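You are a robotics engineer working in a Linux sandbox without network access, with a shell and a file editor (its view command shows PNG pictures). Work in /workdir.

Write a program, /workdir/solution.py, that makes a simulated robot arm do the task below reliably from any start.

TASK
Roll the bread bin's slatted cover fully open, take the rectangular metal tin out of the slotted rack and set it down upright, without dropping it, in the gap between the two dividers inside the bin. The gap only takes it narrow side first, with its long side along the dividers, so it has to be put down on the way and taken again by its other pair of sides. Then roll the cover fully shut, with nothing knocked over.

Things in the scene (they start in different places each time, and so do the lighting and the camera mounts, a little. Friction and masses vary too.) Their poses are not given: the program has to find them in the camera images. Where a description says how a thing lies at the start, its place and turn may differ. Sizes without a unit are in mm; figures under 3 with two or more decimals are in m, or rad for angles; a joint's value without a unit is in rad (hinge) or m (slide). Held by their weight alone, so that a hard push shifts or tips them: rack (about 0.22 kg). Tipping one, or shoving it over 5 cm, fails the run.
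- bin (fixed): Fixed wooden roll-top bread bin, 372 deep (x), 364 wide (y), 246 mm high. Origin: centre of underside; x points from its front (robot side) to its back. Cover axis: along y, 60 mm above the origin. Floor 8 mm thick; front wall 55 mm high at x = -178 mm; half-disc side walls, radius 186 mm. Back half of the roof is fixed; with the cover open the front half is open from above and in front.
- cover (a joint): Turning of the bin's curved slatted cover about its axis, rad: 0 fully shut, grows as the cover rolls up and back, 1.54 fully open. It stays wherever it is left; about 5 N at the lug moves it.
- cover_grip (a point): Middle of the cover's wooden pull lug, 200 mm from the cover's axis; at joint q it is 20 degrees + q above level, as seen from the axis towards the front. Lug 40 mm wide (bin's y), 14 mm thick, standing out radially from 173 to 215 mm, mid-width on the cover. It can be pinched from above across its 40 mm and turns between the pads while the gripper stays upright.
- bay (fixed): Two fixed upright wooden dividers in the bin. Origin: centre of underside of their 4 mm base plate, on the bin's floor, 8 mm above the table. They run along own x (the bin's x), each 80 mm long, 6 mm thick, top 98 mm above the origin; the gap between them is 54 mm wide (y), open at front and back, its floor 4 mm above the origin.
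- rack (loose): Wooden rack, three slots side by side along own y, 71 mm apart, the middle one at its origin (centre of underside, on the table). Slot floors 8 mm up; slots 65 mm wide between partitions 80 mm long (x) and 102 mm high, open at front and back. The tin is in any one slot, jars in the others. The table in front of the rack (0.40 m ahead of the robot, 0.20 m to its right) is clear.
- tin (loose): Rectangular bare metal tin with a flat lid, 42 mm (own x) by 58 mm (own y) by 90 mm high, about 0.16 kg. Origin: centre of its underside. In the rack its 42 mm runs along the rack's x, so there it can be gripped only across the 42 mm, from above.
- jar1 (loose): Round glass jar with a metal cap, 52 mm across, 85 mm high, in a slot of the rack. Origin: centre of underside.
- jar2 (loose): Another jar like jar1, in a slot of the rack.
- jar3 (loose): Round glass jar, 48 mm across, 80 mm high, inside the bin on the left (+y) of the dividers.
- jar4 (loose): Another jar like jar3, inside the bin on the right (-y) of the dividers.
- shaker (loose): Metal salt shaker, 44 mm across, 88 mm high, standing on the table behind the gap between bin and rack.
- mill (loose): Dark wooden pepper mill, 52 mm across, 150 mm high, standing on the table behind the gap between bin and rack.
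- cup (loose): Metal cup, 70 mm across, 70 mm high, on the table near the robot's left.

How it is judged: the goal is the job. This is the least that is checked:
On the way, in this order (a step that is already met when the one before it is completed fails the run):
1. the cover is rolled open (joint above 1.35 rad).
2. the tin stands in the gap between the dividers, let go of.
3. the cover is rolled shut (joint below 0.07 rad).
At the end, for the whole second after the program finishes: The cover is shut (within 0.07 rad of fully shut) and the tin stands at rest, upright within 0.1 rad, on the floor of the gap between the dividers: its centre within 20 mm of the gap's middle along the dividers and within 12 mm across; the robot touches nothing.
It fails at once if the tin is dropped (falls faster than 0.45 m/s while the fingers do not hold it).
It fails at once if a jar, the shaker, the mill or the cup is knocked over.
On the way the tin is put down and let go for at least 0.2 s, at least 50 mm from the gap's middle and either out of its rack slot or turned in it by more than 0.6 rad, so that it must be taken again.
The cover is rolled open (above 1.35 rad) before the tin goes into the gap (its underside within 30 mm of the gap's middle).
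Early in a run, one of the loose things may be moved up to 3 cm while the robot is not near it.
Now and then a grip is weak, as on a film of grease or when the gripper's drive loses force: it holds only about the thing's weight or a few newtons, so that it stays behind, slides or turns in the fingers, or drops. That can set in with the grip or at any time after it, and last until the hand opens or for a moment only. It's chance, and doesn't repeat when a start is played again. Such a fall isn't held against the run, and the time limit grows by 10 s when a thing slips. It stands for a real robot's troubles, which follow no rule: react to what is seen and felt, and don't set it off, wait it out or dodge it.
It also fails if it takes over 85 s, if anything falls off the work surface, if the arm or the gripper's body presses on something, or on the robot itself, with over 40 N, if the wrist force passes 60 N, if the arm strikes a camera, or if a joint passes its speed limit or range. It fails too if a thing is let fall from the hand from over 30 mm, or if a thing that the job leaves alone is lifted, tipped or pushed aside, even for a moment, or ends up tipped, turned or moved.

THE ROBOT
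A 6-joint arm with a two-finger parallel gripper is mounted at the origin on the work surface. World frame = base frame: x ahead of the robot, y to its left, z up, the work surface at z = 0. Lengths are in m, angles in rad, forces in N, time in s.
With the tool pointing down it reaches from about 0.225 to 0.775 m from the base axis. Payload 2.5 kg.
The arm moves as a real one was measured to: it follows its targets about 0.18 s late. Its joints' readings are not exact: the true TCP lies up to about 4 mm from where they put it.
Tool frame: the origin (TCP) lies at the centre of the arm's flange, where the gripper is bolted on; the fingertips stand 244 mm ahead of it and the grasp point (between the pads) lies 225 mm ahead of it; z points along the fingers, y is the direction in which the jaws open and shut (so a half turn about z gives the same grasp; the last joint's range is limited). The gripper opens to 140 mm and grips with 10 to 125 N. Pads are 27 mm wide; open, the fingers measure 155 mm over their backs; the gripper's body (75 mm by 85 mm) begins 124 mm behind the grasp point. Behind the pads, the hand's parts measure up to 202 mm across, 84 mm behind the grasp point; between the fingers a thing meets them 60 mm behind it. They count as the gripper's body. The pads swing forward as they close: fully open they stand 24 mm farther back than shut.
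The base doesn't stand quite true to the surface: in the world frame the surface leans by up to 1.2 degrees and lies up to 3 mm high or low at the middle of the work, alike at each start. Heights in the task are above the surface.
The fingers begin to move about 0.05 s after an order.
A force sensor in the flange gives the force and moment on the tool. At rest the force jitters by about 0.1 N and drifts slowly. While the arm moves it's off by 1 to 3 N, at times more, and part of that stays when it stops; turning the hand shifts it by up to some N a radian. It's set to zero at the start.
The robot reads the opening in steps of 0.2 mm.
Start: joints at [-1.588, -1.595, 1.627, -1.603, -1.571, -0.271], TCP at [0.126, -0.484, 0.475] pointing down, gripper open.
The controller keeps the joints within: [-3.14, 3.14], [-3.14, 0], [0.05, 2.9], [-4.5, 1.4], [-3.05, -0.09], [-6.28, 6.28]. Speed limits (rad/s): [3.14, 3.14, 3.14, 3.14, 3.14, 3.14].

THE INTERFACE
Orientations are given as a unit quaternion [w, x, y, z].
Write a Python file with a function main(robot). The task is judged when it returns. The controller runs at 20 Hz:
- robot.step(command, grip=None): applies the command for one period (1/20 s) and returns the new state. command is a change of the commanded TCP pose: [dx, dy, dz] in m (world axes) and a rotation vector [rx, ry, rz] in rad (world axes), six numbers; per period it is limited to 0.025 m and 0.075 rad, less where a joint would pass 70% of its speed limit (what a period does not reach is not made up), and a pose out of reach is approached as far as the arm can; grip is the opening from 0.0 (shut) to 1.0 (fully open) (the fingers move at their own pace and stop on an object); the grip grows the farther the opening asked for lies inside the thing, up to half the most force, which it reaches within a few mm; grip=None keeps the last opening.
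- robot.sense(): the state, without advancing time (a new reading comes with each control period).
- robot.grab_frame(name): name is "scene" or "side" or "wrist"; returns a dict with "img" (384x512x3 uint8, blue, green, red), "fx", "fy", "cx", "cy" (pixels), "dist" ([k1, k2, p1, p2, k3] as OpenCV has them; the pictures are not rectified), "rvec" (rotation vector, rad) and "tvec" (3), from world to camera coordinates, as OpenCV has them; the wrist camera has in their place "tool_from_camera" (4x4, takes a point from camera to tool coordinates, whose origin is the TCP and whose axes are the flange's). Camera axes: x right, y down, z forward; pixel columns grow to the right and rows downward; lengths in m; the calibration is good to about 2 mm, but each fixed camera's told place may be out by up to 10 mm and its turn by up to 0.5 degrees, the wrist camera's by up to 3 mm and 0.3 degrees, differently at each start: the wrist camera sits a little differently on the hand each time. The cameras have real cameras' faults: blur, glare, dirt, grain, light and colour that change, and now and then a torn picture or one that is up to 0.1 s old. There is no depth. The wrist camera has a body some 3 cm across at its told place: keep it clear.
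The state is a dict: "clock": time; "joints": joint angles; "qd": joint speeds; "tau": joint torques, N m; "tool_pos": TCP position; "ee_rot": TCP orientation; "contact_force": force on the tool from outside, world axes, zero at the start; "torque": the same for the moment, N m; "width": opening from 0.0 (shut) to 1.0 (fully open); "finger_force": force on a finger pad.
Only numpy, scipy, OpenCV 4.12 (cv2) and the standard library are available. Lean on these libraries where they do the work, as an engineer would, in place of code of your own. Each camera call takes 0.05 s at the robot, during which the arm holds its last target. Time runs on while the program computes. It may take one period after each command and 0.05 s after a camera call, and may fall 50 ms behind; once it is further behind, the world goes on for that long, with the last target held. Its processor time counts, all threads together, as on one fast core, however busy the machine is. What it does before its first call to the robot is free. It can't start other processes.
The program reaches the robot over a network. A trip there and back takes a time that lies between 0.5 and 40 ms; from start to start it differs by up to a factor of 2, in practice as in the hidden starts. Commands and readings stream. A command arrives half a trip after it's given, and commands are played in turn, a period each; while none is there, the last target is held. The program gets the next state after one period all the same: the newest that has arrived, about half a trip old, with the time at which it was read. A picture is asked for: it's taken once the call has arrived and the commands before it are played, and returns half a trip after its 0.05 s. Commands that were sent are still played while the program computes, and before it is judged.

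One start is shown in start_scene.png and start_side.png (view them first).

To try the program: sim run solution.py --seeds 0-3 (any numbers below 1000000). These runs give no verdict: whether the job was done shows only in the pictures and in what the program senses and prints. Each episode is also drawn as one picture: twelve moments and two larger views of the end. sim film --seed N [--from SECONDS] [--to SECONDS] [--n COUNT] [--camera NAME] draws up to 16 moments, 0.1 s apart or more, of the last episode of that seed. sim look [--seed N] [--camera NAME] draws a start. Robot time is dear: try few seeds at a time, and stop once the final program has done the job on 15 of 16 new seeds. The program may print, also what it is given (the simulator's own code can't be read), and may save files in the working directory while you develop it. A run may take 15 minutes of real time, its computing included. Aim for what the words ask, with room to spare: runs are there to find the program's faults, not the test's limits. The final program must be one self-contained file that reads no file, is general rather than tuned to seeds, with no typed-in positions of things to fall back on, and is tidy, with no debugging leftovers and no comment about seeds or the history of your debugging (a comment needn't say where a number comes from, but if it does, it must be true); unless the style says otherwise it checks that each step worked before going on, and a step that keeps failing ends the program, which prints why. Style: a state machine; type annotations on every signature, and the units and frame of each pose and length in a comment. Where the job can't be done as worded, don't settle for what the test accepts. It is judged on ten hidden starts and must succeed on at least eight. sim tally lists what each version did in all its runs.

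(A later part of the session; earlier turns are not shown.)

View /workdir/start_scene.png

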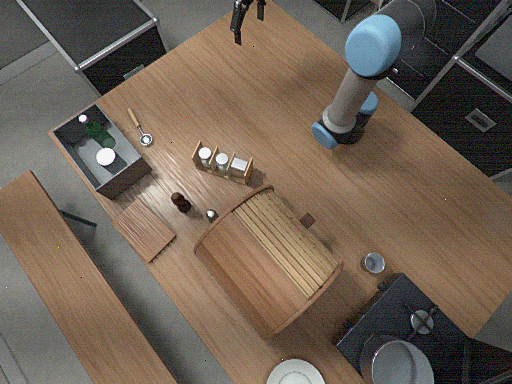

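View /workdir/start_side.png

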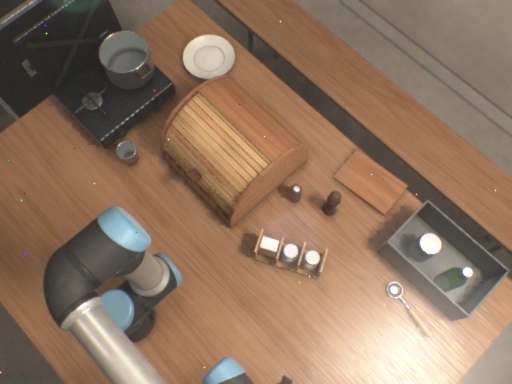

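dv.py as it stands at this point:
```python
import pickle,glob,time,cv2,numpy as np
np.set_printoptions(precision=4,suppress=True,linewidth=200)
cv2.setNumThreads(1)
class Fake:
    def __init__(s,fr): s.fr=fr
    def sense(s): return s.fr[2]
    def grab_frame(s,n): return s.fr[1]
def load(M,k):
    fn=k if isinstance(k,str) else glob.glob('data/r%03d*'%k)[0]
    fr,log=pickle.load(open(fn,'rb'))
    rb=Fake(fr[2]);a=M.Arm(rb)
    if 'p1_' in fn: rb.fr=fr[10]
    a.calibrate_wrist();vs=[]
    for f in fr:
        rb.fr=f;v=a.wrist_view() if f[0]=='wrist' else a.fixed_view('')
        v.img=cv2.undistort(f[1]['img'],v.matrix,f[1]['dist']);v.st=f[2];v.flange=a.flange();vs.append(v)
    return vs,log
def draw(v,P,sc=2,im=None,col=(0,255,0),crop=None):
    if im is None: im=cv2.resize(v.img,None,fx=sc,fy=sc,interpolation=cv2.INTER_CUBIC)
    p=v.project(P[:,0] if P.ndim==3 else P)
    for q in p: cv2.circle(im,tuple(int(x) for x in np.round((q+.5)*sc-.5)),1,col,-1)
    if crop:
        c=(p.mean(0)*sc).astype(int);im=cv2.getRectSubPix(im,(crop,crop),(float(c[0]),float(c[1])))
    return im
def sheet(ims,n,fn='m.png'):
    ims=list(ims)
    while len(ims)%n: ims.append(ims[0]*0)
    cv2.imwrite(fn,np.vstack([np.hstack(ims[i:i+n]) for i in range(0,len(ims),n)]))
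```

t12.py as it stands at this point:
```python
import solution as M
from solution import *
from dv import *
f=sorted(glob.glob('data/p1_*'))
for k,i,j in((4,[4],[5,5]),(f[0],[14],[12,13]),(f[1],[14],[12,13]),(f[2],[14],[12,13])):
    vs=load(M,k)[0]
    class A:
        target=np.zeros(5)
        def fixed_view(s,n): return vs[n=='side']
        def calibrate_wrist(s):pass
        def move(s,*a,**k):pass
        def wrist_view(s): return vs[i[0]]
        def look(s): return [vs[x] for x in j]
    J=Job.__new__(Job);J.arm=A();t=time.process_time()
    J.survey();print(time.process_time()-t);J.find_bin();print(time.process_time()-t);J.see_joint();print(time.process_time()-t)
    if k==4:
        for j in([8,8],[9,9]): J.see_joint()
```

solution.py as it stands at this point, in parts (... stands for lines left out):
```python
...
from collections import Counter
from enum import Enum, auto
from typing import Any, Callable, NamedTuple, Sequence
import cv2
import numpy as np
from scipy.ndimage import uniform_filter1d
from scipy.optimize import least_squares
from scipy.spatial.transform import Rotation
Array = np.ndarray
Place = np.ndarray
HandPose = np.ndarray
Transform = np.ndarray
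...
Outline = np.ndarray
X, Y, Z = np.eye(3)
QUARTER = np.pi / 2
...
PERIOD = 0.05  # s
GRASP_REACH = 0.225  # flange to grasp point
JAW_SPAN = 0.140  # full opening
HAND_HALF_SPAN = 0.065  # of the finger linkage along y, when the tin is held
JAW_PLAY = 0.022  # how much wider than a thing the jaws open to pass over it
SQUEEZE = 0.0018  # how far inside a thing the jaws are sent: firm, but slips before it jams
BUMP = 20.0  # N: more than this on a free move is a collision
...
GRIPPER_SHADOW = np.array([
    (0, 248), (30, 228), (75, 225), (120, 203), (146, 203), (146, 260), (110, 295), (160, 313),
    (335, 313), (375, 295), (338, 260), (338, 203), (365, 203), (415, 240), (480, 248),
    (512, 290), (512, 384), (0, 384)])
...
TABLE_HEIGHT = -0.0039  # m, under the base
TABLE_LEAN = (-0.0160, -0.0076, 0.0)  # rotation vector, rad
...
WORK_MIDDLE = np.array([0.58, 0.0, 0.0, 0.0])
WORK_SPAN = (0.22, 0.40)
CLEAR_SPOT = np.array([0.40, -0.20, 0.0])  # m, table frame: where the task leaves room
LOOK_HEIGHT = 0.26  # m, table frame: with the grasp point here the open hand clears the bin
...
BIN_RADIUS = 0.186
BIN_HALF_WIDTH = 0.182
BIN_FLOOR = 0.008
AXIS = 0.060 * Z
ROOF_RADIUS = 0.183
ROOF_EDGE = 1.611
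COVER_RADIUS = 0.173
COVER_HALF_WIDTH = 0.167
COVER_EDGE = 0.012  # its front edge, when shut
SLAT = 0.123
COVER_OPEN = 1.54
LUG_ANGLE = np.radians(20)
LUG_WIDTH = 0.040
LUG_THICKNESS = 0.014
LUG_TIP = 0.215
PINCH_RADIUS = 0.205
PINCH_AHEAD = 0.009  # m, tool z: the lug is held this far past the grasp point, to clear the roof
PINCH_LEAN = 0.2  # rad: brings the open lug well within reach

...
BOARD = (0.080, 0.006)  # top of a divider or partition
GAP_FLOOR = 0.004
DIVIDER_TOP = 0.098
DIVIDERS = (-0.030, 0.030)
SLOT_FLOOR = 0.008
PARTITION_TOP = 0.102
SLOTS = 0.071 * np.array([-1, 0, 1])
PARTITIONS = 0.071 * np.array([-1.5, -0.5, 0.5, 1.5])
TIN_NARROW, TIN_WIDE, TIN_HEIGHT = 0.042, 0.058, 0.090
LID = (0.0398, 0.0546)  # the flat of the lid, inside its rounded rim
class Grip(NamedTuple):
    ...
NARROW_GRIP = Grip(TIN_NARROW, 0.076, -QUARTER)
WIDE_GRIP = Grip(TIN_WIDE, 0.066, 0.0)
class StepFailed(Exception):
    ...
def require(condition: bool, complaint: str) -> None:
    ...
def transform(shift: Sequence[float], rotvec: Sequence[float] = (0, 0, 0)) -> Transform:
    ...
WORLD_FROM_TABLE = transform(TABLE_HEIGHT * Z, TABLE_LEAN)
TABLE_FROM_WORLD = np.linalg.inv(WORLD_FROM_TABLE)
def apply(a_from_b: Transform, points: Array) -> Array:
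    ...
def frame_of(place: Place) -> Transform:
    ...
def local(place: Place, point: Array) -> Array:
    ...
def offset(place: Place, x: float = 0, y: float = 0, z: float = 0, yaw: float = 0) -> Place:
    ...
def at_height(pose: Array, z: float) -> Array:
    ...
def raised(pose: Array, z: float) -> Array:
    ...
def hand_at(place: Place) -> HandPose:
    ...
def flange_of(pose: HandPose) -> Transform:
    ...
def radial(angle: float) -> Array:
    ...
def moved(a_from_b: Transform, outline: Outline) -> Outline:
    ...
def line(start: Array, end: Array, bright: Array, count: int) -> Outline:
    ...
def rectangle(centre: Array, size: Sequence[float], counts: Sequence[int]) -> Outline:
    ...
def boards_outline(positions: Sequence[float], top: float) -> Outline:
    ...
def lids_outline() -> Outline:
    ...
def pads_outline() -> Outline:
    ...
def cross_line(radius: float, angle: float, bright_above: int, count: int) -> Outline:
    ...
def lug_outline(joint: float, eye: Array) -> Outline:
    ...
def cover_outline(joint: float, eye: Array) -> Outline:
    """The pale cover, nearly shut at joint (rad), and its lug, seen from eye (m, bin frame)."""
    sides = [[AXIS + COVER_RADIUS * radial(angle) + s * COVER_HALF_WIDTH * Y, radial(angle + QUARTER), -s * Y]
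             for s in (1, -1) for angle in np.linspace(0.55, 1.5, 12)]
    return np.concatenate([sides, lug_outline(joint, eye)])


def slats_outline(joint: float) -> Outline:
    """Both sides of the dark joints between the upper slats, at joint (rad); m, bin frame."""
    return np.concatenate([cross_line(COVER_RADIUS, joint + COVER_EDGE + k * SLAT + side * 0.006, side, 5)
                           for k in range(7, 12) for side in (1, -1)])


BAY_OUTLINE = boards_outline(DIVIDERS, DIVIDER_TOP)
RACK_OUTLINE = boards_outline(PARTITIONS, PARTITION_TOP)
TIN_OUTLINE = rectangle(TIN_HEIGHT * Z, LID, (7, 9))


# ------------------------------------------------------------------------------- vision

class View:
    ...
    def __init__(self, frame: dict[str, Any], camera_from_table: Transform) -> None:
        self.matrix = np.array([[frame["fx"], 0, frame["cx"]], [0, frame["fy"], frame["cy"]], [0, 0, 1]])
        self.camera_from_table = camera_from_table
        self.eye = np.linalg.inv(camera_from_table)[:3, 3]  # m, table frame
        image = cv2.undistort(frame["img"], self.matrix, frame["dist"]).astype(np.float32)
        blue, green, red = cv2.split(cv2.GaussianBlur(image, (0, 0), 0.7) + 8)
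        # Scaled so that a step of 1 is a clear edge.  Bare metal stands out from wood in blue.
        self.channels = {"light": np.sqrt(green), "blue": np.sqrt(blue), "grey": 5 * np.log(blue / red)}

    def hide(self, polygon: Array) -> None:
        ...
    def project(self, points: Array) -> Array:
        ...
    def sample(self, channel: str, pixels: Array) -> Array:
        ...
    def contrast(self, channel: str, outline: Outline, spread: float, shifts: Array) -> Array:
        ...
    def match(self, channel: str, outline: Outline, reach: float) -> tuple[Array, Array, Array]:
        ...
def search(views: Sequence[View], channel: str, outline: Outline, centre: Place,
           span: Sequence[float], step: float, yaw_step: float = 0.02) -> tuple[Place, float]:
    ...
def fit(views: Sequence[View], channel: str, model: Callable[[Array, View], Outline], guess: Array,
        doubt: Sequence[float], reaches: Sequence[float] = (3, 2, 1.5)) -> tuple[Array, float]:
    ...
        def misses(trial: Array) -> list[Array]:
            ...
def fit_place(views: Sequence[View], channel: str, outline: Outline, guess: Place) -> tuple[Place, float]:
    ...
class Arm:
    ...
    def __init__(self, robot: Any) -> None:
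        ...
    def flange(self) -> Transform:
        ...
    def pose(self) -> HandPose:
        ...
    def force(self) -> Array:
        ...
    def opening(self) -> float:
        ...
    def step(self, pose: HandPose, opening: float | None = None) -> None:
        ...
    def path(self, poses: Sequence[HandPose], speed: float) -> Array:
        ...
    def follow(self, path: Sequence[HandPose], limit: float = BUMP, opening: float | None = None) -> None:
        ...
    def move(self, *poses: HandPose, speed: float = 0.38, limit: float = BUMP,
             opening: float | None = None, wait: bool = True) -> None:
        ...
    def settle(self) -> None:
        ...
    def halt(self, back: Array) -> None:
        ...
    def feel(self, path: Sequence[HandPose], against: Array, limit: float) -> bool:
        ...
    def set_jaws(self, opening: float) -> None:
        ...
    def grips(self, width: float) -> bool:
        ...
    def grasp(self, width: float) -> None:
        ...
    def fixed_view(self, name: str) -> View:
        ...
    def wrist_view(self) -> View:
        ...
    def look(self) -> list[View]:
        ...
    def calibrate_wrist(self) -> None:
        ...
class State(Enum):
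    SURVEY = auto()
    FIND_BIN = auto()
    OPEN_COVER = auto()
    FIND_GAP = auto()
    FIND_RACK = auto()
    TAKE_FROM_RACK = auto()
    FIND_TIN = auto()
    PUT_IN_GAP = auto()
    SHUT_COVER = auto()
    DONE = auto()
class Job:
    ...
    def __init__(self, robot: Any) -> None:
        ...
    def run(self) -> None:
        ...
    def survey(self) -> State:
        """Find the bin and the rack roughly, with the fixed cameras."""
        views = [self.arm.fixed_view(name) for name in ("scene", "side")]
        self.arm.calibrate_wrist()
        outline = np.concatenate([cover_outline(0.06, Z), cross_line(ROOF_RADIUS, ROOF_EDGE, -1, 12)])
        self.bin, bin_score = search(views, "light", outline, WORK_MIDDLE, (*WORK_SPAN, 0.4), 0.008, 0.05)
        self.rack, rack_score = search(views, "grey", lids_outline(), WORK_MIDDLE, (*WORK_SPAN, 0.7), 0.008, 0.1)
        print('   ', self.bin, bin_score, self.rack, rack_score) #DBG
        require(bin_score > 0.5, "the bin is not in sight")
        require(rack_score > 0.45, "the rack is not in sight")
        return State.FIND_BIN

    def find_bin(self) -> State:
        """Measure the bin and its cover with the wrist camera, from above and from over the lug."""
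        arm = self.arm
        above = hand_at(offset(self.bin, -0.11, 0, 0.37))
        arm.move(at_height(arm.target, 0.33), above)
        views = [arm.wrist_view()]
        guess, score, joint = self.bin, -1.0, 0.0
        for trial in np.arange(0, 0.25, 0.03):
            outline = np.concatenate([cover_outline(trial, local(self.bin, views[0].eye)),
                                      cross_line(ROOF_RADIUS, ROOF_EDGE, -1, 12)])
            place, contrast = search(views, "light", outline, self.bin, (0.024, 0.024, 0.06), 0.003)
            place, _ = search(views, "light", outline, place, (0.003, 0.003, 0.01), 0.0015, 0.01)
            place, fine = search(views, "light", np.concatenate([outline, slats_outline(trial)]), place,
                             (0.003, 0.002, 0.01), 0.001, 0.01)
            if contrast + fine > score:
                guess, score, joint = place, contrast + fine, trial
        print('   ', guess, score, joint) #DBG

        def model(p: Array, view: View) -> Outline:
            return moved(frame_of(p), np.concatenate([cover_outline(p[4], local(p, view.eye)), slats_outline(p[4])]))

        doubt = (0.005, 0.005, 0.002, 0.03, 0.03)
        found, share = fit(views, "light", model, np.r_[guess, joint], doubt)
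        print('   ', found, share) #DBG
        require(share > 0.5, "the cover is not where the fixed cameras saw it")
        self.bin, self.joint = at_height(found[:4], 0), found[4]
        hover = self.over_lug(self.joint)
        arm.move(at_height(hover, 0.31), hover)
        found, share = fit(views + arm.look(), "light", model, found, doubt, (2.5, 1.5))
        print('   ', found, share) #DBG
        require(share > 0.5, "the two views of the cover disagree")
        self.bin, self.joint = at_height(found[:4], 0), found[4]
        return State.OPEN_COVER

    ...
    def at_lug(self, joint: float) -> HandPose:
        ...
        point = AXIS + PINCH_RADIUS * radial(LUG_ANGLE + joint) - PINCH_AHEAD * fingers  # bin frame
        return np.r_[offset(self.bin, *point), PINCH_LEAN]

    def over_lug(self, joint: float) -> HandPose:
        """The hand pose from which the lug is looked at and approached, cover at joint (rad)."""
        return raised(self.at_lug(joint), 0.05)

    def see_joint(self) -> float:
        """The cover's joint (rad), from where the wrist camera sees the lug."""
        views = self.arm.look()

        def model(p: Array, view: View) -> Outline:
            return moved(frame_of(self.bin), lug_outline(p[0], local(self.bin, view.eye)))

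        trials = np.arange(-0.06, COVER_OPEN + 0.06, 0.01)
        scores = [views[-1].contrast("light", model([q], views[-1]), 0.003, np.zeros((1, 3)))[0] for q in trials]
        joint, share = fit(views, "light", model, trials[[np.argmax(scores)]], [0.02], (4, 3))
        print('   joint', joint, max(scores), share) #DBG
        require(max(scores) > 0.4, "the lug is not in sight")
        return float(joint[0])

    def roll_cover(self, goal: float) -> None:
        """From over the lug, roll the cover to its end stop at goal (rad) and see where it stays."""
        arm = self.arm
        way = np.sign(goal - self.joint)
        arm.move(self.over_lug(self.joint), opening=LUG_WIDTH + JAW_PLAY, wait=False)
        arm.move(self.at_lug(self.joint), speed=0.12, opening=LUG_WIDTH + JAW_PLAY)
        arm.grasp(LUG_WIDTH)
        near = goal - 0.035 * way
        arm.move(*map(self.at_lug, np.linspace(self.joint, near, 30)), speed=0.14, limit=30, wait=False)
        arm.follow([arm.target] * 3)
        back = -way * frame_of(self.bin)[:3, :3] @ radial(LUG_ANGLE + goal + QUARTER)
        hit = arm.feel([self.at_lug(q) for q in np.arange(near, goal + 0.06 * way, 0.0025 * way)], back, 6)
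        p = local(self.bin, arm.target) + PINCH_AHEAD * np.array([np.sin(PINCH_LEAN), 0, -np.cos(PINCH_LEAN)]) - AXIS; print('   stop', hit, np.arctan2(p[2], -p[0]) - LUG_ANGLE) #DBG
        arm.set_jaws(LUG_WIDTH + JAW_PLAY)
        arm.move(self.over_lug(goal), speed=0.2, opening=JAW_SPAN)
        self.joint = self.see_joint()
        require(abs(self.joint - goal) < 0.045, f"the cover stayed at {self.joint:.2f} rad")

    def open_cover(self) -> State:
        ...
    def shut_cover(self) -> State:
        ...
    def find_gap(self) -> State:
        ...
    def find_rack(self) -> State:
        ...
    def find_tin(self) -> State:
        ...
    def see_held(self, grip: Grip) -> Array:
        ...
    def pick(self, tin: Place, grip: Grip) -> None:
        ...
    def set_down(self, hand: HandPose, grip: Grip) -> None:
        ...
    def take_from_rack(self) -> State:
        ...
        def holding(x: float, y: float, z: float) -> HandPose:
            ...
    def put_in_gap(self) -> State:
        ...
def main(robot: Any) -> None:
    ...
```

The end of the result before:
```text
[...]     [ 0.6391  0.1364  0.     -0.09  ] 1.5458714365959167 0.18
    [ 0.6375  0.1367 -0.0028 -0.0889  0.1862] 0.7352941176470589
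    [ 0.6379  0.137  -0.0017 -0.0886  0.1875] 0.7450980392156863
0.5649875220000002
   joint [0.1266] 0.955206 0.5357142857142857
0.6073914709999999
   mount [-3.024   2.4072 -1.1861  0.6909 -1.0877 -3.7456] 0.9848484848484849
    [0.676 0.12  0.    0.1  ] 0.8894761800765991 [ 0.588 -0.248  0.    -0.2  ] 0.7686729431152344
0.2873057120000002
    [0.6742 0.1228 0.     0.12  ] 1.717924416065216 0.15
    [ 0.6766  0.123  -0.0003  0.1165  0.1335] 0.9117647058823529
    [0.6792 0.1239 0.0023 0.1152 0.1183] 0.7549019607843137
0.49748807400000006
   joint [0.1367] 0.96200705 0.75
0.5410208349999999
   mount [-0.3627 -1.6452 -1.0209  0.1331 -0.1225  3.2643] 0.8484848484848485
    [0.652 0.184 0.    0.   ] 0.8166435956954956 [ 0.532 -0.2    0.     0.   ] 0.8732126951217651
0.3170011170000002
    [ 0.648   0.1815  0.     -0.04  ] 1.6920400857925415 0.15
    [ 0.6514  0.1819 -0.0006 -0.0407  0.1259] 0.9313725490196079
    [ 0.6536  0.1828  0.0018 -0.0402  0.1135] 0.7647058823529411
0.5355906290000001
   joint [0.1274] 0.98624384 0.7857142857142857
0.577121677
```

```bash
cd /workdir; python3 - <<'E'
s=open('solution.py').read()
a=s.index('        views = [arm.wrist_view()]\n        guess, score');b=s.index('        return State.OPEN_COVER')
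s=s[:a]+'''        views = [arm.wrist_view()]
        outline = cover_outline(AJAR, local(self.bin, views[0].eye))
        place, _ = search(views, "light", outline, self.bin, (0.03, 0.03, 0.1), 0.003)

        def plain(p: Array, view: View) -> Outline:
            return moved(frame_of(p), cover_outline(p[4], local(p, view.eye)))

        def slatted(p: Array, view: View) -> Outline:
            return np.concatenate([plain(p, view), moved(frame_of(p), slats_outline(p[4]))])

        found, share = fit(views, "light", plain, np.r_[place, AJAR], (0.005, 0.005, 0.002, 0.03, 0.03), (4, 2))
        print('   ', place, _, found, share) #DBG
        require(share > 0.5, "the cover is not where the fixed cameras saw it")
        self.bin = at_height(found[:4], 0)
        hover = raised(self.over_lug(AJAR), 0.015)
        arm.move(at_height(hover, 0.31), hover)
        views += arm.look()
        found[4] = self.see_joint(views[1:])
        for model in (plain, slatted):  # the slats are sharp, but all alike: they only refine
            found, share = fit(views, "light", model, found, (0.003, 0.003, 0.002, 0.02, 0.02), (3, 2))
            print('   ', found, share) #DBG
        require(share > 0.5, "the two views of the cover disagree")
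        self.bin, self.joint = at_height(found[:4], 0), found[4]
'''+s[b:]
s=s.replace('''    return np.concatenate([sides, lug_outline(joint, eye)])''','''    return np.concatenate([sides, cross_line(ROOF_RADIUS, ROOF_EDGE, -1, 14), lug_outline(joint, eye)])''')
s=s.replace('''        outline = np.concatenate([cover_outline(0.06, Z), cross_line(ROOF_RADIUS, ROOF_EDGE, -1, 12)])
''','''        outline = cover_outline(AJAR, Z)
''')
s=s.replace("COVER_OPEN = 1.54\n","COVER_OPEN = 1.54\nAJAR = 0.06  # first guess at the joint of a cover that is about shut\n")
s=s.replace('''def see_joint(self) -> float:
        """The cover's joint (rad), from where the wrist camera sees the lug."""
        views = self.arm.look()
''','''def see_joint(self, views: Sequence[View]) -> float:
        """The cover's joint (rad), from where the views show the lug."""
''').replace("self.see_joint()","self.see_joint(arm.look())")
open('solution.py','w').write(s)
s=open('t12.py').read()
s=s.replace("J.see_joint();","").replace("J.see_joint()","J.see_joint(J.arm.look())")
open('t12.py','w').write(s)
E
OPENBLAS_NUM_THREADS=1 python3 t12.py
```

```text
   mount [ 0.0495  2.5165 -0.5639  0.413  -0.6526  2.3672] 1.0
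    [ 0.628  0.224  0.    -0.15 ] 0.7492213249206543 [ 0.572 -0.184  0.     0.2  ] 0.7959747910499573
0.545607491
    [ 0.625   0.2244  0.     -0.09  ] 0.7879695892333984 [ 0.6266  0.2251 -0.0026 -0.0871  0.0926] 0.7878787878787878
   joint [0.1017] 0.9526583 0.42857142857142855
    [ 0.6272  0.2241 -0.0031 -0.0979  0.0907] 0.6666666666666666
    [ 0.6272  0.2255 -0.0011 -0.0886  0.085 ] 0.7413793103448276
0.8794435869999999
0.8794486269999999
   joint [1.4735] 0.73525846 0.5357142857142857
   joint [1.466] 0.91127545 0.8214285714285714
   mount [-1.1036 -0.132   0.7682 -0.6995  0.1635 -0.2786] 0.9393939393939394
    [ 0.628  0.136  0.    -0.1  ] 0.9021252989768982 [ 0.58 -0.2   0.   -0.1 ] 0.8976051807403564
0.337345129
    [ 0.6402  0.1378  0.     -0.08  ] 0.7532790899276733 [ 0.6396  0.1367 -0.0025 -0.0875  0.1166] 0.7575757575757576
   joint [0.107] 0.98623794 0.6785714285714286
    [ 0.6395  0.1366 -0.0042 -0.0886  0.1067] 0.6363636363636364
    [ 0.6396  0.1367 -0.0043 -0.0882  0.103 ] 0.3879310344827586
Traceback (most recent call last):
  File "/workdir/t12.py", line 15, in <module>
    J.survey();print(time.process_time()-t);J.find_bin();print(time.process_time()-t);print(time.process_time()-t)
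                                            ~~~~~~~~~~^^
  File "/workdir/solution.py", line 594, in find_bin
    require(share > 0.5, "the two views of the cover disagree")
    ~~~~~~~^^^^^^^^^^^^^^^^^^^^^^^^^^^^^^^^^^^^^^^^^^^^^^^^^^^^
  File "/workdir/solution.py", line 107, in require
    raise StepFailed(complaint)
solution.StepFailed: the two views of the cover disagree
```

```bash
cd /workdir; cat > t13.py <<'E'
import solution as M
from solution import *
from dv import *
f=sorted(glob.glob('data/p1_*'))
vs=load(M,f[0])[0];ims=[]
for p in([0.6396,0.1367,-0.0025,-0.0875,0.1166],[.6454,.1367,0,-.0885,.02]):
    p=np.array(p)
    for i in(14,12,8):
        v=vs[i];ims.append(draw(v,moved(frame_of(p),np.r_[cover_outline(p[4],local(p,v.eye)),slats_outline(p[4]),cross_line(.173,p[4]+.012,1,10)]))[:600,100:850])
sheet(ims,3)
E
python3 t13.py
```

View /workdir/m.png

```text
   mount [-1.1036 -0.132   0.7682 -0.6995  0.1635 -0.2786] 0.9393939393939394
```

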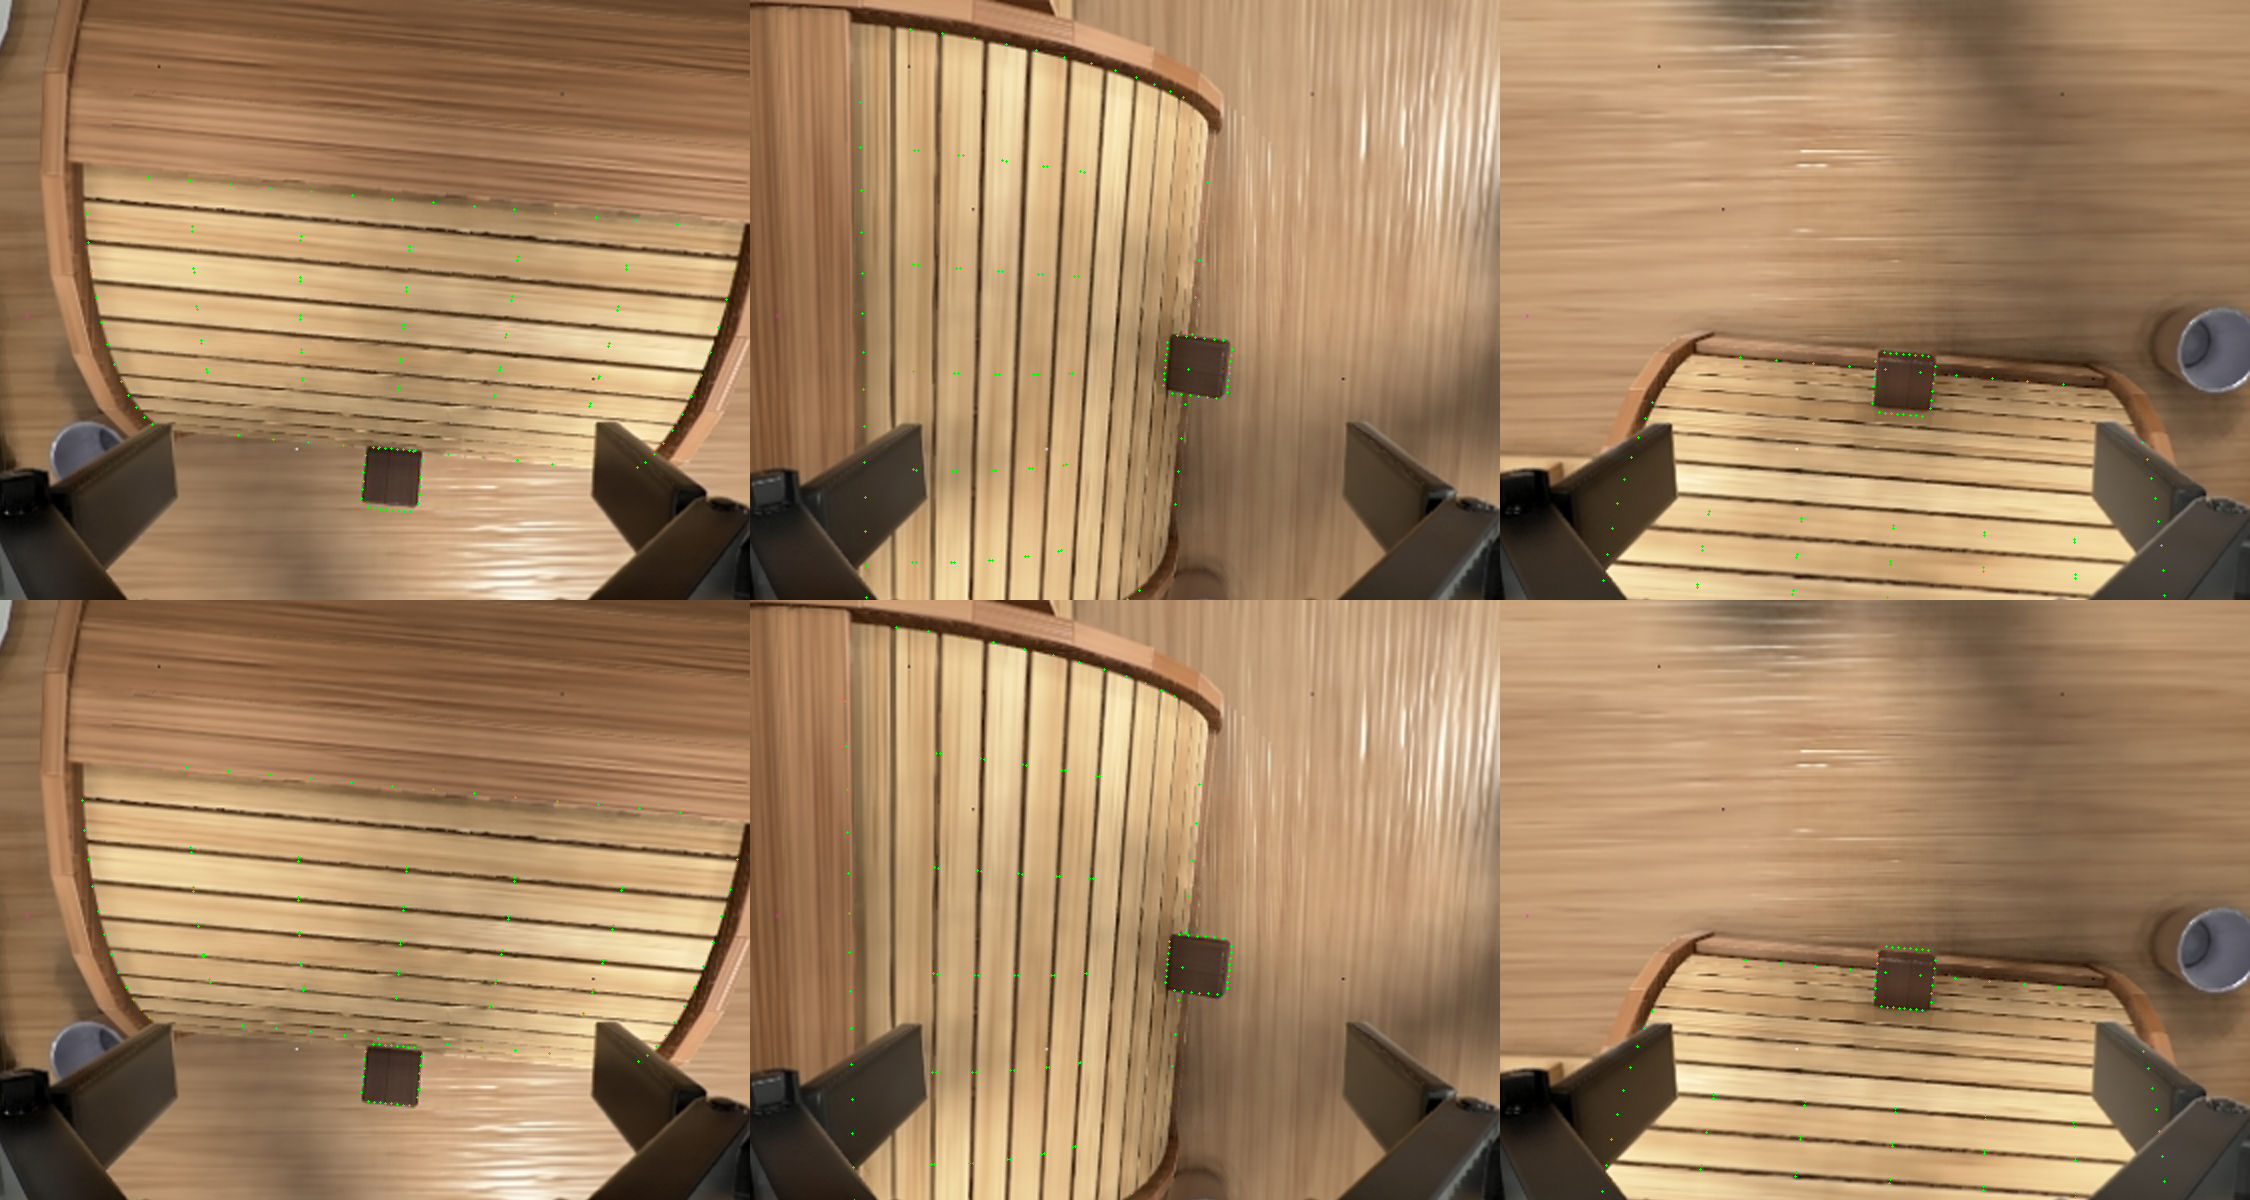

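```bash
cd /workdir; python3 - <<'E'
s=open('solution.py').read()
a=s.index('        outline = cover_outline(AJAR, local(self.bin, views[0].eye))');b=s.index('        return State.OPEN_COVER')
s=s[:a]+'''        outline = cover_outline(AJAR, local(self.bin, views[0].eye))
        place, _ = search(views, "pale", outline, self.bin, (0.03, 0.03, 0.1), 0.003)
        self.bin, share = fit_place(views, "pale", outline, place)
        require(share > 0.4, "the cover is not where the fixed cameras saw it")
        hover = raised(self.over_lug(AJAR), 0.015)
        arm.move(at_height(hover, 0.31), hover)
        views += arm.look()

        # The slats are sharp but all alike; only one joint puts both them and the lug right.
        joints = np.arange(-0.02, 0.25, 0.01)
        trials = [search(views[1:], "light", slats_outline(joint, local(self.bin, views[1].eye)), self.bin,
                         (0.007, 0.001, 0), 0.001) for joint in joints]
        best = np.argmax([score for _, score in trials])
        print('   ', trials[best], joints[best], np.round([s for _, s in trials], 2)) #DBG
        found, share = fit(views, "light", lambda p, view: moved(frame_of(p), slats_outline(p[4], local(p, view.eye))),
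                           np.r_[trials[best][0], joints[best]], (0.002, 0.002, 0.001, 0.01, 0.02), (2.5, 1.5))
        print('   ', found, share) #DBG
        require(share > 0.5, "the two views of the cover disagree")
        self.bin, self.joint = at_height(found[:4], 0), found[4]
'''+s[b:]
a=s.index('def slats_outline');b=s.index('BAY_OUTLINE =')
s=s[:a]+'''def slats_outline(joint: float, eye: Array) -> Outline:
    """The dark lines between the upper slats at joint (rad), and the lug seen from eye (m, bin frame)."""
    lines = [cross_line(COVER_RADIUS, joint + COVER_EDGE + k * SLAT + side * 0.006, side, 5)
             for k in range(7, 11) for side in (1, -1)]
    return np.concatenate([*lines, lug_outline(joint, eye)])


'''+s[b:]
s=s.replace('''        # Scaled so that a step of 1 is a clear edge.  Bare metal stands out from wood in blue.
        self.channels = {"light": np.sqrt(green), "blue": np.sqrt(blue), "grey": 5 * np.log(blue / red)}
''','''        self.channels = {  # scaled so that a step of 1 is a clear edge
            "light": np.sqrt(green),
            "pale": 0.3 * np.sqrt(green) + 10 * np.log(green / red),  # yellow wood from red, even in shade
            "blue": np.sqrt(blue),  # a metal lid from wood and from its own sides
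            "grey": 5 * np.log(blue / red)}  # any metal from wood
''')
s=s.replace('search(views, "light", outline, WORK_MIDDLE','search(views, "pale", outline, WORK_MIDDLE')
open('solution.py','w').write(s)
E
OPENBLAS_NUM_THREADS=1 python3 t12.py
```

```text
   mount [ 0.0495  2.5165 -0.5639  0.413  -0.6526  2.3672] 1.0
    [ 0.628  0.232  0.    -0.1  ] 0.6865822076797485 [ 0.572 -0.184  0.     0.2  ] 0.7959747910499573
0.4677911789999999
   fit [ 0.6267  0.2253 -0.0017 -0.0873] -0.0016910416038680293 0.803030303030303
    (array([ 0.6288,  0.2262,  0.    , -0.0873]), 0.9360700249671936) 0.06999999999999999 [0.62 0.58 0.51 0.39 0.35 0.37 0.37 0.79 0.88 0.94 0.93 0.82 0.77 0.69 0.69 0.31 0.28 0.31 0.36 0.47 0.45 0.49 0.52 0.52 0.42 0.42 0.5 ]
    [ 0.6292  0.2258  0.0006 -0.0877  0.0707] 0.9705882352941176
0.5821515409999999
0.582166291
   joint [1.4639] 0.74617326 0.35714285714285715
   joint [1.4553] 0.89914507 0.7857142857142857
   mount [-1.1036 -0.132   0.7682 -0.6995  0.1635 -0.2786] 0.9393939393939394
    [ 0.628  0.136  0.    -0.1  ] 0.8841285705566406 [ 0.58 -0.2   0.   -0.1 ] 0.8976051807403564
0.3175601669999999
   fit [ 0.6443  0.1362  0.0005 -0.0888] 0.0005471222934352358 0.6666666666666666
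    (array([ 0.6454,  0.1371,  0.    , -0.0888]), 0.9097963571548462) 0.02 [0.58 0.7  0.88 0.87 0.91 0.84 0.83 0.73 0.63 0.66 0.36 0.33 0.32 0.62 0.68 0.75 0.78 0.8  0.73 0.69 0.69 0.74 0.15 0.17 0.19 0.5  0.54]
    [ 0.6462  0.1369  0.0029 -0.0885  0.0119] 0.8529411764705882
0.418731054
0.41873917399999994
   mount [-3.024   2.4072 -1.1861  0.6909 -1.0877 -3.7456] 0.9848484848484849
    [0.676 0.12  0.    0.1  ] 0.7785089015960693 [ 0.588 -0.248  0.    -0.2  ] 0.7686729431152344
0.31930400800000003
   fit [0.68   0.1236 0.002  0.1207] 0.001972248436331975 0.6212121212121212
    (array([0.6818, 0.1248, 0.    , 0.1207]), 0.7802457809448242) 0.11 [0.49 0.55 0.56 0.51 0.55 0.56 0.4  0.28 0.25 0.29 0.64 0.76 0.77 0.78 0.77 0.75 0.73 0.69 0.66 0.29 0.3  0.3  0.44 0.53 0.56 0.6  0.61]
    [0.6806 0.1244 0.0038 0.116  0.1077] 0.7794117647058824
0.4110422140000001
0.41104711400000005
   mount [-0.3627 -1.6452 -1.0209  0.1331 -0.1225  3.2643] 0.8484848484848485
    [0.652 0.184 0.    0.   ] 0.799464225769043 [ 0.532 -0.2    0.     0.   ] 0.8732126951217651
0.3016784590000001
   fit [ 0.6543  0.1815  0.0017 -0.0476] 0.0017468783225230273 0.7272727272727273
    (array([ 0.6533,  0.1815,  0.    , -0.0476]), 0.780231237411499) 0.12000000000000001 [0.41 0.48 0.49 0.43 0.48 0.48 0.28 0.27 0.26 0.46 0.57 0.7  0.75 0.73 0.78 0.75 0.66 0.63 0.41 0.37 0.34 0.32 0.3  0.34 0.37 0.38 0.38]
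    [ 0.6537  0.1823  0.0026 -0.041   0.1124] 0.9117647058823529
0.40455783700000003
0.4045636469999998
```

```bash
cd /workdir; cat solution.py rec.py > dev.py; sim run dev.py --seeds 1
```

```text
seed 1: ran (13.51 s, 0.44 s of it while the program computed)
  peaks (forces smoothed over 0.04 s; joint_speed as a share of its limit): {'wrist_N': 14.67, 'joint_speed': 0.45}
  printed:
      0.0 s  SURVEY
       mount [-2.9922  1.8019 -1.1368 -0.0361 -1.0546 -4.1682] 1.0
        [0.676 0.12  0.    0.1  ] 0.7785089015960693 [ 0.588 -0.248  0.    -0.2  ] 0.7686729431152344
      0.0 s  FIND_BIN
       fit [ 0.6743  0.1228 -0.0001  0.116 ] -9.962057196621336e-05 0.6363636363636364
        (array([0.6802, 0.1245, 0.    , 0.116 ]), 0.7885564565658569) 0.11 [0.63 0.64 0.61 0.63 0.62 0.65 0.65 0.63 0.64 0.33 0.28 0.21 0.64 0.79 0.77 0.71 0.69 0.66 0.55 0.57 0.57 0.29 0.33 0.35 0.33 0.37 0.43]
        [0.6785 0.1242 0.001  0.1171 0.1172] 0.9264705882352942
      4.9 s  OPEN_COVER
       grasp 0.039 22.661526203155518 [-2.7732  8.8723  3.7411]
       stop True 1.5439194547028063
       joint [1.598] 0.5626587 0.35714285714285715
     11.2 s  OPEN_COVER failed: the cover stayed at 1.60 rad
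    data/r005_383501.pkl
seed 1 drawn, picture: /workdir/pics/film_8_1.png
1 run
```

```bash
cd /workdir; cat > t14.py <<'E'
import solution as M
from solution import *
from dv import *
vs,log=load(M,5);b=np.array([0.6785,0.1242,0,0.1171])
ims=[]
for i,q in((4,.117),(5,.117),(7,1.54),(7,1.598)):
    v=vs[i];ims.append(draw(v,moved(frame_of(b),np.r_[lug_outline(q,local(b,v.eye)),cross_line(.173,q+.012,1,10),cross_line(.183,1.611,1,10)]))[:700])
sheet(ims,2)
for c,g,s in log[88:225:2]: print(round(s['clock'],2),s['tool_pos'],s['contact_force'],round(s['finger_force'],1),round(s['width']*140,1))
E
python3 t14.py
```

View /workdir/m.png

```text
   mount [-2.8837  1.8138 -1.1327 -0.1724 -1.4094 -3.7088] 1.0
5.25 [0.4429 0.1035 0.4314] [0.4017 7.8698 0.5124] 0.0 80.1
5.35 [0.4454 0.1039 0.4295] [0.6194 6.4843 1.4447] 0.0 62.2
5.45 [0.4466 0.1041 0.4254] [0.4175 6.4758 1.6993] 0.0 62.0
5.55 [0.4471 0.104  0.4178] [1.3158 7.0789 1.6133] 0.0 62.0
5.65 [0.4474 0.1039 0.4075] [ 0.9855  7.4636 -0.0084] 0.0 62.0
5.75 [0.4475 0.1037 0.3966] [1.327  7.6804 0.7406] 0.0 62.0
5.85 [0.4476 0.1036 0.3878] [0.4061 6.7231 0.4446] 0.0 62.0
5.95 [0.4475 0.1035 0.3827] [-0.0967  7.592   0.3752] 0.0 62.0
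6.05 [0.4475 0.1035 0.3805] [0.9999 6.9591 1.2492] 0.0 62.0
6.15 [0.4475 0.1035 0.3798] [0.5233 7.3151 0.9563] 0.0 62.0
6.25 [0.4475 0.1035 0.3795] [0.186  7.4896 1.1909] 0.0 62.0
6.35 [0.4475 0.1034 0.3794] [-1.0234  5.786   2.4954] 1.8 40.2
6.45 [0.4474 0.1036 0.3795] [-2.8163  8.9092  3.4652] 22.7 39.0
6.55 [0.4474 0.1036 0.3795] [-2.6072  9.0078  3.3403] 22.7 39.0
6.65 [0.4478 0.1037 0.3798] [-0.0413  9.1184 -4.1218] 22.4 39.0
6.75 [0.4498 0.1039 0.3831] [ 0.9558  8.0657 -7.2354] 22.4 39.0
6.85 [0.4542 0.1045 0.3903] [ 0.152   8.7641 -7.7951] 22.4 39.0
6.95 [0.4607 0.1054 0.4004] [ 0.5541  8.7214 -7.244 ] 22.3 39.0
7.05 [0.4684 0.1064 0.4111] [  4.6999   7.7945 -10.4832] 22.2 39.0
7.15 [0.4771 0.1076 0.4216] [  5.103    9.0117 -11.6238] 22.1 39.0
7.25 [0.4865 0.1088 0.4316] [  4.4941   7.4615 -13.0003] 22.0 39.0
7.35 [0.4966 0.1102 0.441 ] [  4.1006   5.9927 -12.9323] 21.9 39.0
7.45 [0.5074 0.1115 0.4497] [  4.0196   6.918  -12.2477] 21.8 39.0
7.55 [0.5186 0.113  0.4577] [  2.7755   5.1395 -12.6815] 21.8 39.0
7.65 [0.5304 0.1144 0.465 ] [  1.8203   4.3509 -11.8898] 21.7 39.0
7.75 [0.5427 0.1159 0.4714] [  1.2336   3.5965 -10.0855] 21.7 39.0
7.85 [0.5554 0.1175 0.477 ] [ -0.2762   4.936  -10.1639] 21.6 39.0
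7.95 [0.5684 0.1191 0.4817] [ 0.7688  3.3596 -8.3543] 21.6 39.0
8.05 [0.5817 0.1206 0.4856] [-2.2927  4.0583 -8.7982] 21.6 39.0
8.15 [0.5953 0.1222 0.4885] [-1.4598  2.6992 -6.8696] 21.6 39.0
8.25 [0.609  0.1238 0.4905] [-3.4178  2.5866 -5.9693] 21.7 39.0
8.35 [0.6228 0.1254 0.4916] [-3.7706  1.5513 -4.9075] 21.7 39.0
8.45 [0.6366 0.127  0.4917] [-1.9402  1.6954 -4.0906] 21.7 39.0
8.55 [0.6504 0.1286 0.4909] [-2.9771  1.42   -1.8278] 21.8 39.0
8.65 [0.6637 0.1301 0.4893] [-2.154   0.4754 -1.5524] 21.8 39.0
8.75 [0.6746 0.1312 0.4873] [-1.3646  0.9869 -0.7425] 21.9 39.0
8.85 [0.6812 0.132  0.4858] [-1.4632  0.3271 -0.4475] 21.8 39.0
8.95 [0.684  0.1323 0.4852] [-2.2576  0.2416 -1.6258] 21.8 39.0
9.05 [0.6851 0.1324 0.4849] [-1.8255  0.0058 -1.8733] 21.8 39.0
9.15 [0.6859 0.1325 0.4847] [-1.898  -0.6921 -1.2012] 21.7 39.0
9.25 [0.6868 0.1326 0.4845] [-1.8232  0.094  -1.4736] 21.8 39.0
9.35 [0.6878 0.1327 0.4842] [-2.4997  0.2326 -1.1867] 21.7 39.0
9.45 [0.6887 0.1328 0.4839] [-2.0923 -0.3267 -1.4116] 21.8 39.0
9.55 [0.6897 0.1329 0.4836] [-1.8621  0.2982 -1.1307] 21.8 39.0
9.65 [0.6907 0.133  0.4833] [-1.9253 -0.1522 -0.5661] 21.8 39.0
9.75 [0.6916 0.1331 0.4831] [-2.3111  0.207  -0.0718] 21.8 39.0
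9.85 [0.6926 0.1332 0.4828] [-2.892  -0.3545 -0.7443] 21.8 39.0
9.95 [0.6936 0.1333 0.4825] [-7.7539 -0.8541  3.2528] 22.3 39.0
10.05 [0.6939 0.1332 0.4825] [-11.0506  -0.1634   4.3596] 22.4 39.0
10.15 [0.6938 0.1333 0.4826] [0.6663 6.8199 1.3661] 0.0 60.4
10.25 [0.6936 0.1331 0.4825] [0.8083 6.5629 0.5828] 0.0 62.0
10.35 [0.6935 0.133  0.4836] [0.694  6.3306 0.6395] 0.0 84.4
10.45 [0.6933 0.1332 0.4893] [1.0696 7.5245 1.0869] 0.0 109.4
10.55 [0.6931 0.1336 0.5014] [ 0.6828  6.3169 -0.0216] 0.0 134.4
10.65 [0.6927 0.1341 0.5156] [0.9921 7.2932 0.8677] 0.0 140.0
10.75 [0.6923 0.1345 0.5259] [0.7837 7.0827 0.988 ] 0.0 140.0
10.85 [0.692  0.1347 0.5307] [0.8665 8.0038 1.1535] 0.0 140.0
10.95 [0.692  0.1348 0.5324] [0.9542 7.431  0.4574] 0.0 140.0
11.05 [0.6919 0.1348 0.533 ] [1.1832 7.6419 0.3263] 0.0 140.0
11.25 [0.6919 0.1348 0.5333] [1.1484 7.2515 0.1938] 0.0 140.0
11.45 [0.6919 0.1348 0.5333] [1.3044 7.1539 0.1383] 0.0 140.0
11.66 [0.6919 0.1348 0.5333] [1.3798 7.0519 0.2967] 0.0 140.0
11.86 [0.6919 0.1348 0.5333] [1.2324 7.1205 0.104 ] 0.0 140.0
12.06 [0.6919 0.1348 0.5333] [1.1937 7.1406 0.3357] 0.0 140.0
```

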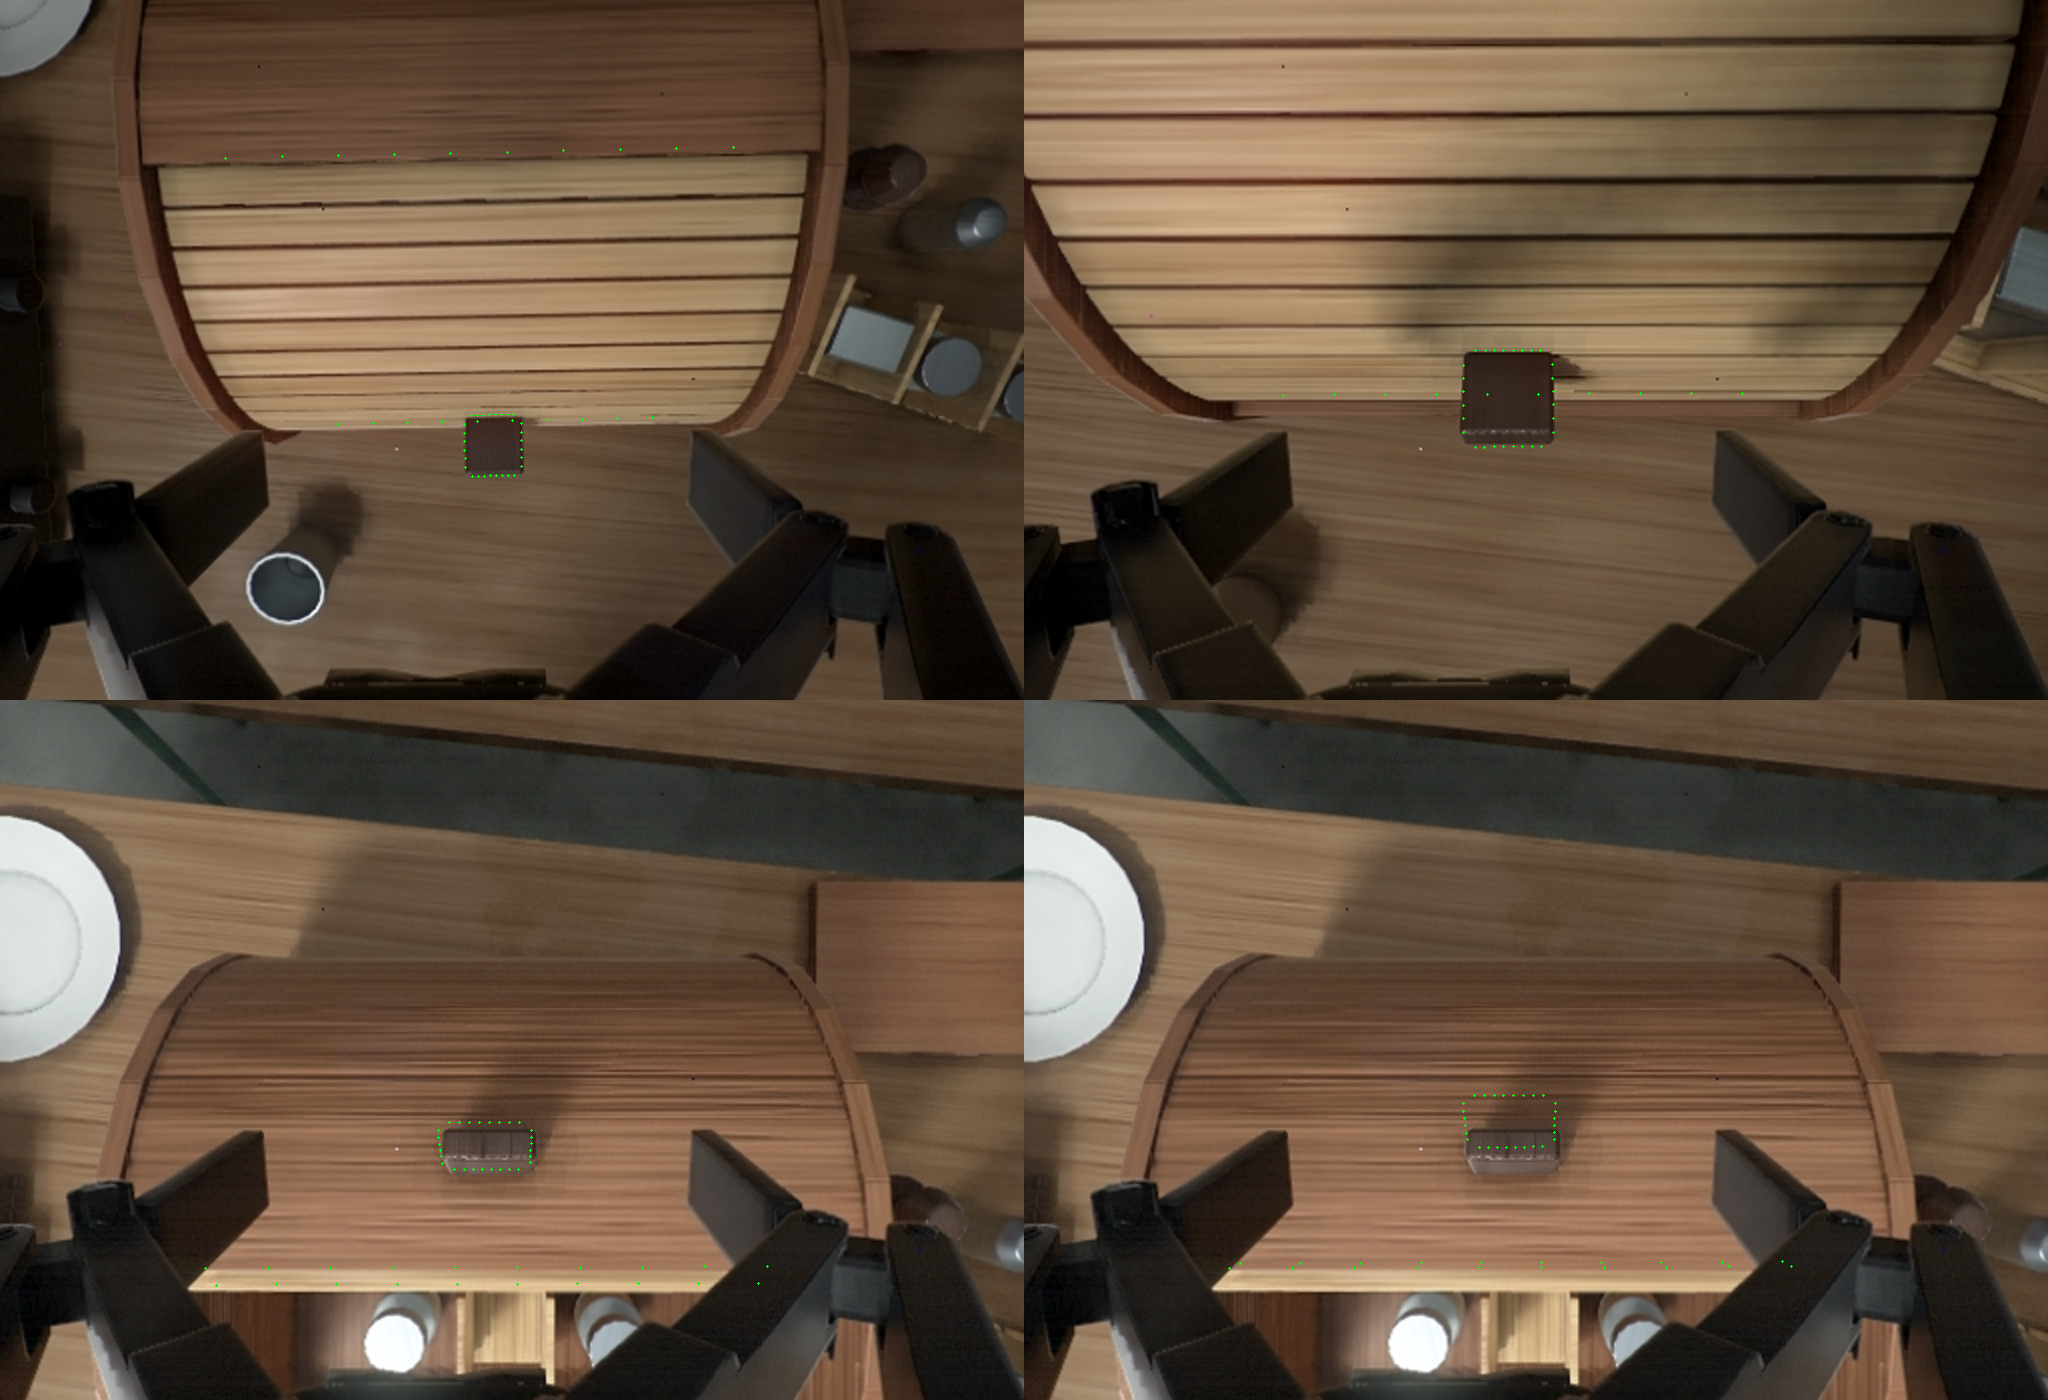

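```bash
cd /workdir; python3 - <<'E'
s=open('solution.py').read()
s=s.replace('''            return moved(frame_of(self.bin), lug_outline(p[0], local(self.bin, view.eye)))
''','''            return moved(frame_of(self.bin), np.concatenate([
                lug_outline(p[0], local(self.bin, view.eye)), cross_line(COVER_RADIUS, p[0] + COVER_EDGE, 1, 20)]))
''').replace('views[-1].contrast("light", model([q], views[-1]), 0.003','views[-1].contrast("pale", model([q], views[-1]), 0.004').replace('fit(views, "light", model, trials','fit(views, "pale", model, trials')
s=s.replace("from where the views show the lug.","from where the views show its lug and its front edge.")
s=s.replace("way = np.sign(goal - self.joint)","way = 1 if goal > 0 else -1").replace('''require(abs(self.joint - goal) < 0.045,''','''require(hit and abs(self.joint - goal) < 0.06,''')
open('solution.py','w').write(s)
E
cat > t15.py <<'E'
import solution as M
from solution import *
from dv import *
J=Job.__new__(Job)
for k,b,I in((5,[0.6785,0.1242,0,0.1171],(5,7)),(4,[.6292,.2258,0,-.0877],(5,8))):
    vs,log=load(M,k);J.bin=np.array(b)
    for i in I:J.see_joint([vs[i]])
E
python3 t15.py; cat solution.py rec.py > dev.py; sim run dev.py --seeds 1
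```

```text
   mount [-2.8837  1.8138 -1.1327 -0.1724 -1.4094 -3.7088] 1.0
   joint [0.4857] 0.5277578 0.5208333333333334
   joint [1.4399] 0.2576237 0.3125
seed 1: ran (13.52 s, 0.46 s of it while the program computed)
  peaks (forces smoothed over 0.04 s; joint_speed as a share of its limit): {'wrist_N': 16.4, 'joint_speed': 0.45}
  printed:
      0.0 s  SURVEY
       mount [-2.9922  1.8019 -1.1368 -0.0361 -1.0546 -4.1682] 1.0
        [0.676 0.12  0.    0.1  ] 0.7785089015960693 [ 0.588 -0.248  0.    -0.2  ] 0.7686729431152344
      0.0 s  FIND_BIN
       fit [ 0.6743  0.1228 -0.0001  0.1159] -0.00012874238115019173 0.6363636363636364
        (array([0.6802, 0.1245, 0.    , 0.1159]), 0.7881895303726196) 0.11 [0.63 0.64 0.61 0.63 0.63 0.65 0.65 0.64 0.64 0.32 0.27 0.21 0.62 0.79 0.76 0.71 0.69 0.66 0.56 0.58 0.56 0.29 0.33 0.35 0.33 0.38 0.43]
        [0.6781 0.1241 0.001  0.1171 0.1194] 0.9411764705882353
      4.9 s  OPEN_COVER
       grasp 0.039 22.519448697566986 [-3.1721  8.5784  3.8778]
       stop True 1.5458896669500473
       joint [1.4416] 0.27349874 0.3333333333333333
     11.2 s  OPEN_COVER failed: the lug is not in sight
    data/r006_383501.pkl
seed 1 drawn, picture: /workdir/pics/film_9_1.png
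1 run
Traceback (most recent call last):
  File "/workdir/t15.py", line 7, in <module>
    for i in I:J.see_joint([vs[i]])
               ~~~~~~~~~~~^^^^^^^^^
  File "/workdir/solution.py", line 622, in see_joint
    require(max(scores) > 0.4, "the lug is not in sight")
    ~~~~~~~^^^^^^^^^^^^^^^^^^^^^^^^^^^^^^^^^^^^^^^^^^^^^^
  File "/workdir/solution.py", line 107, in require
    raise StepFailed(complaint)
solution.StepFailed: the lug is not in sight
```

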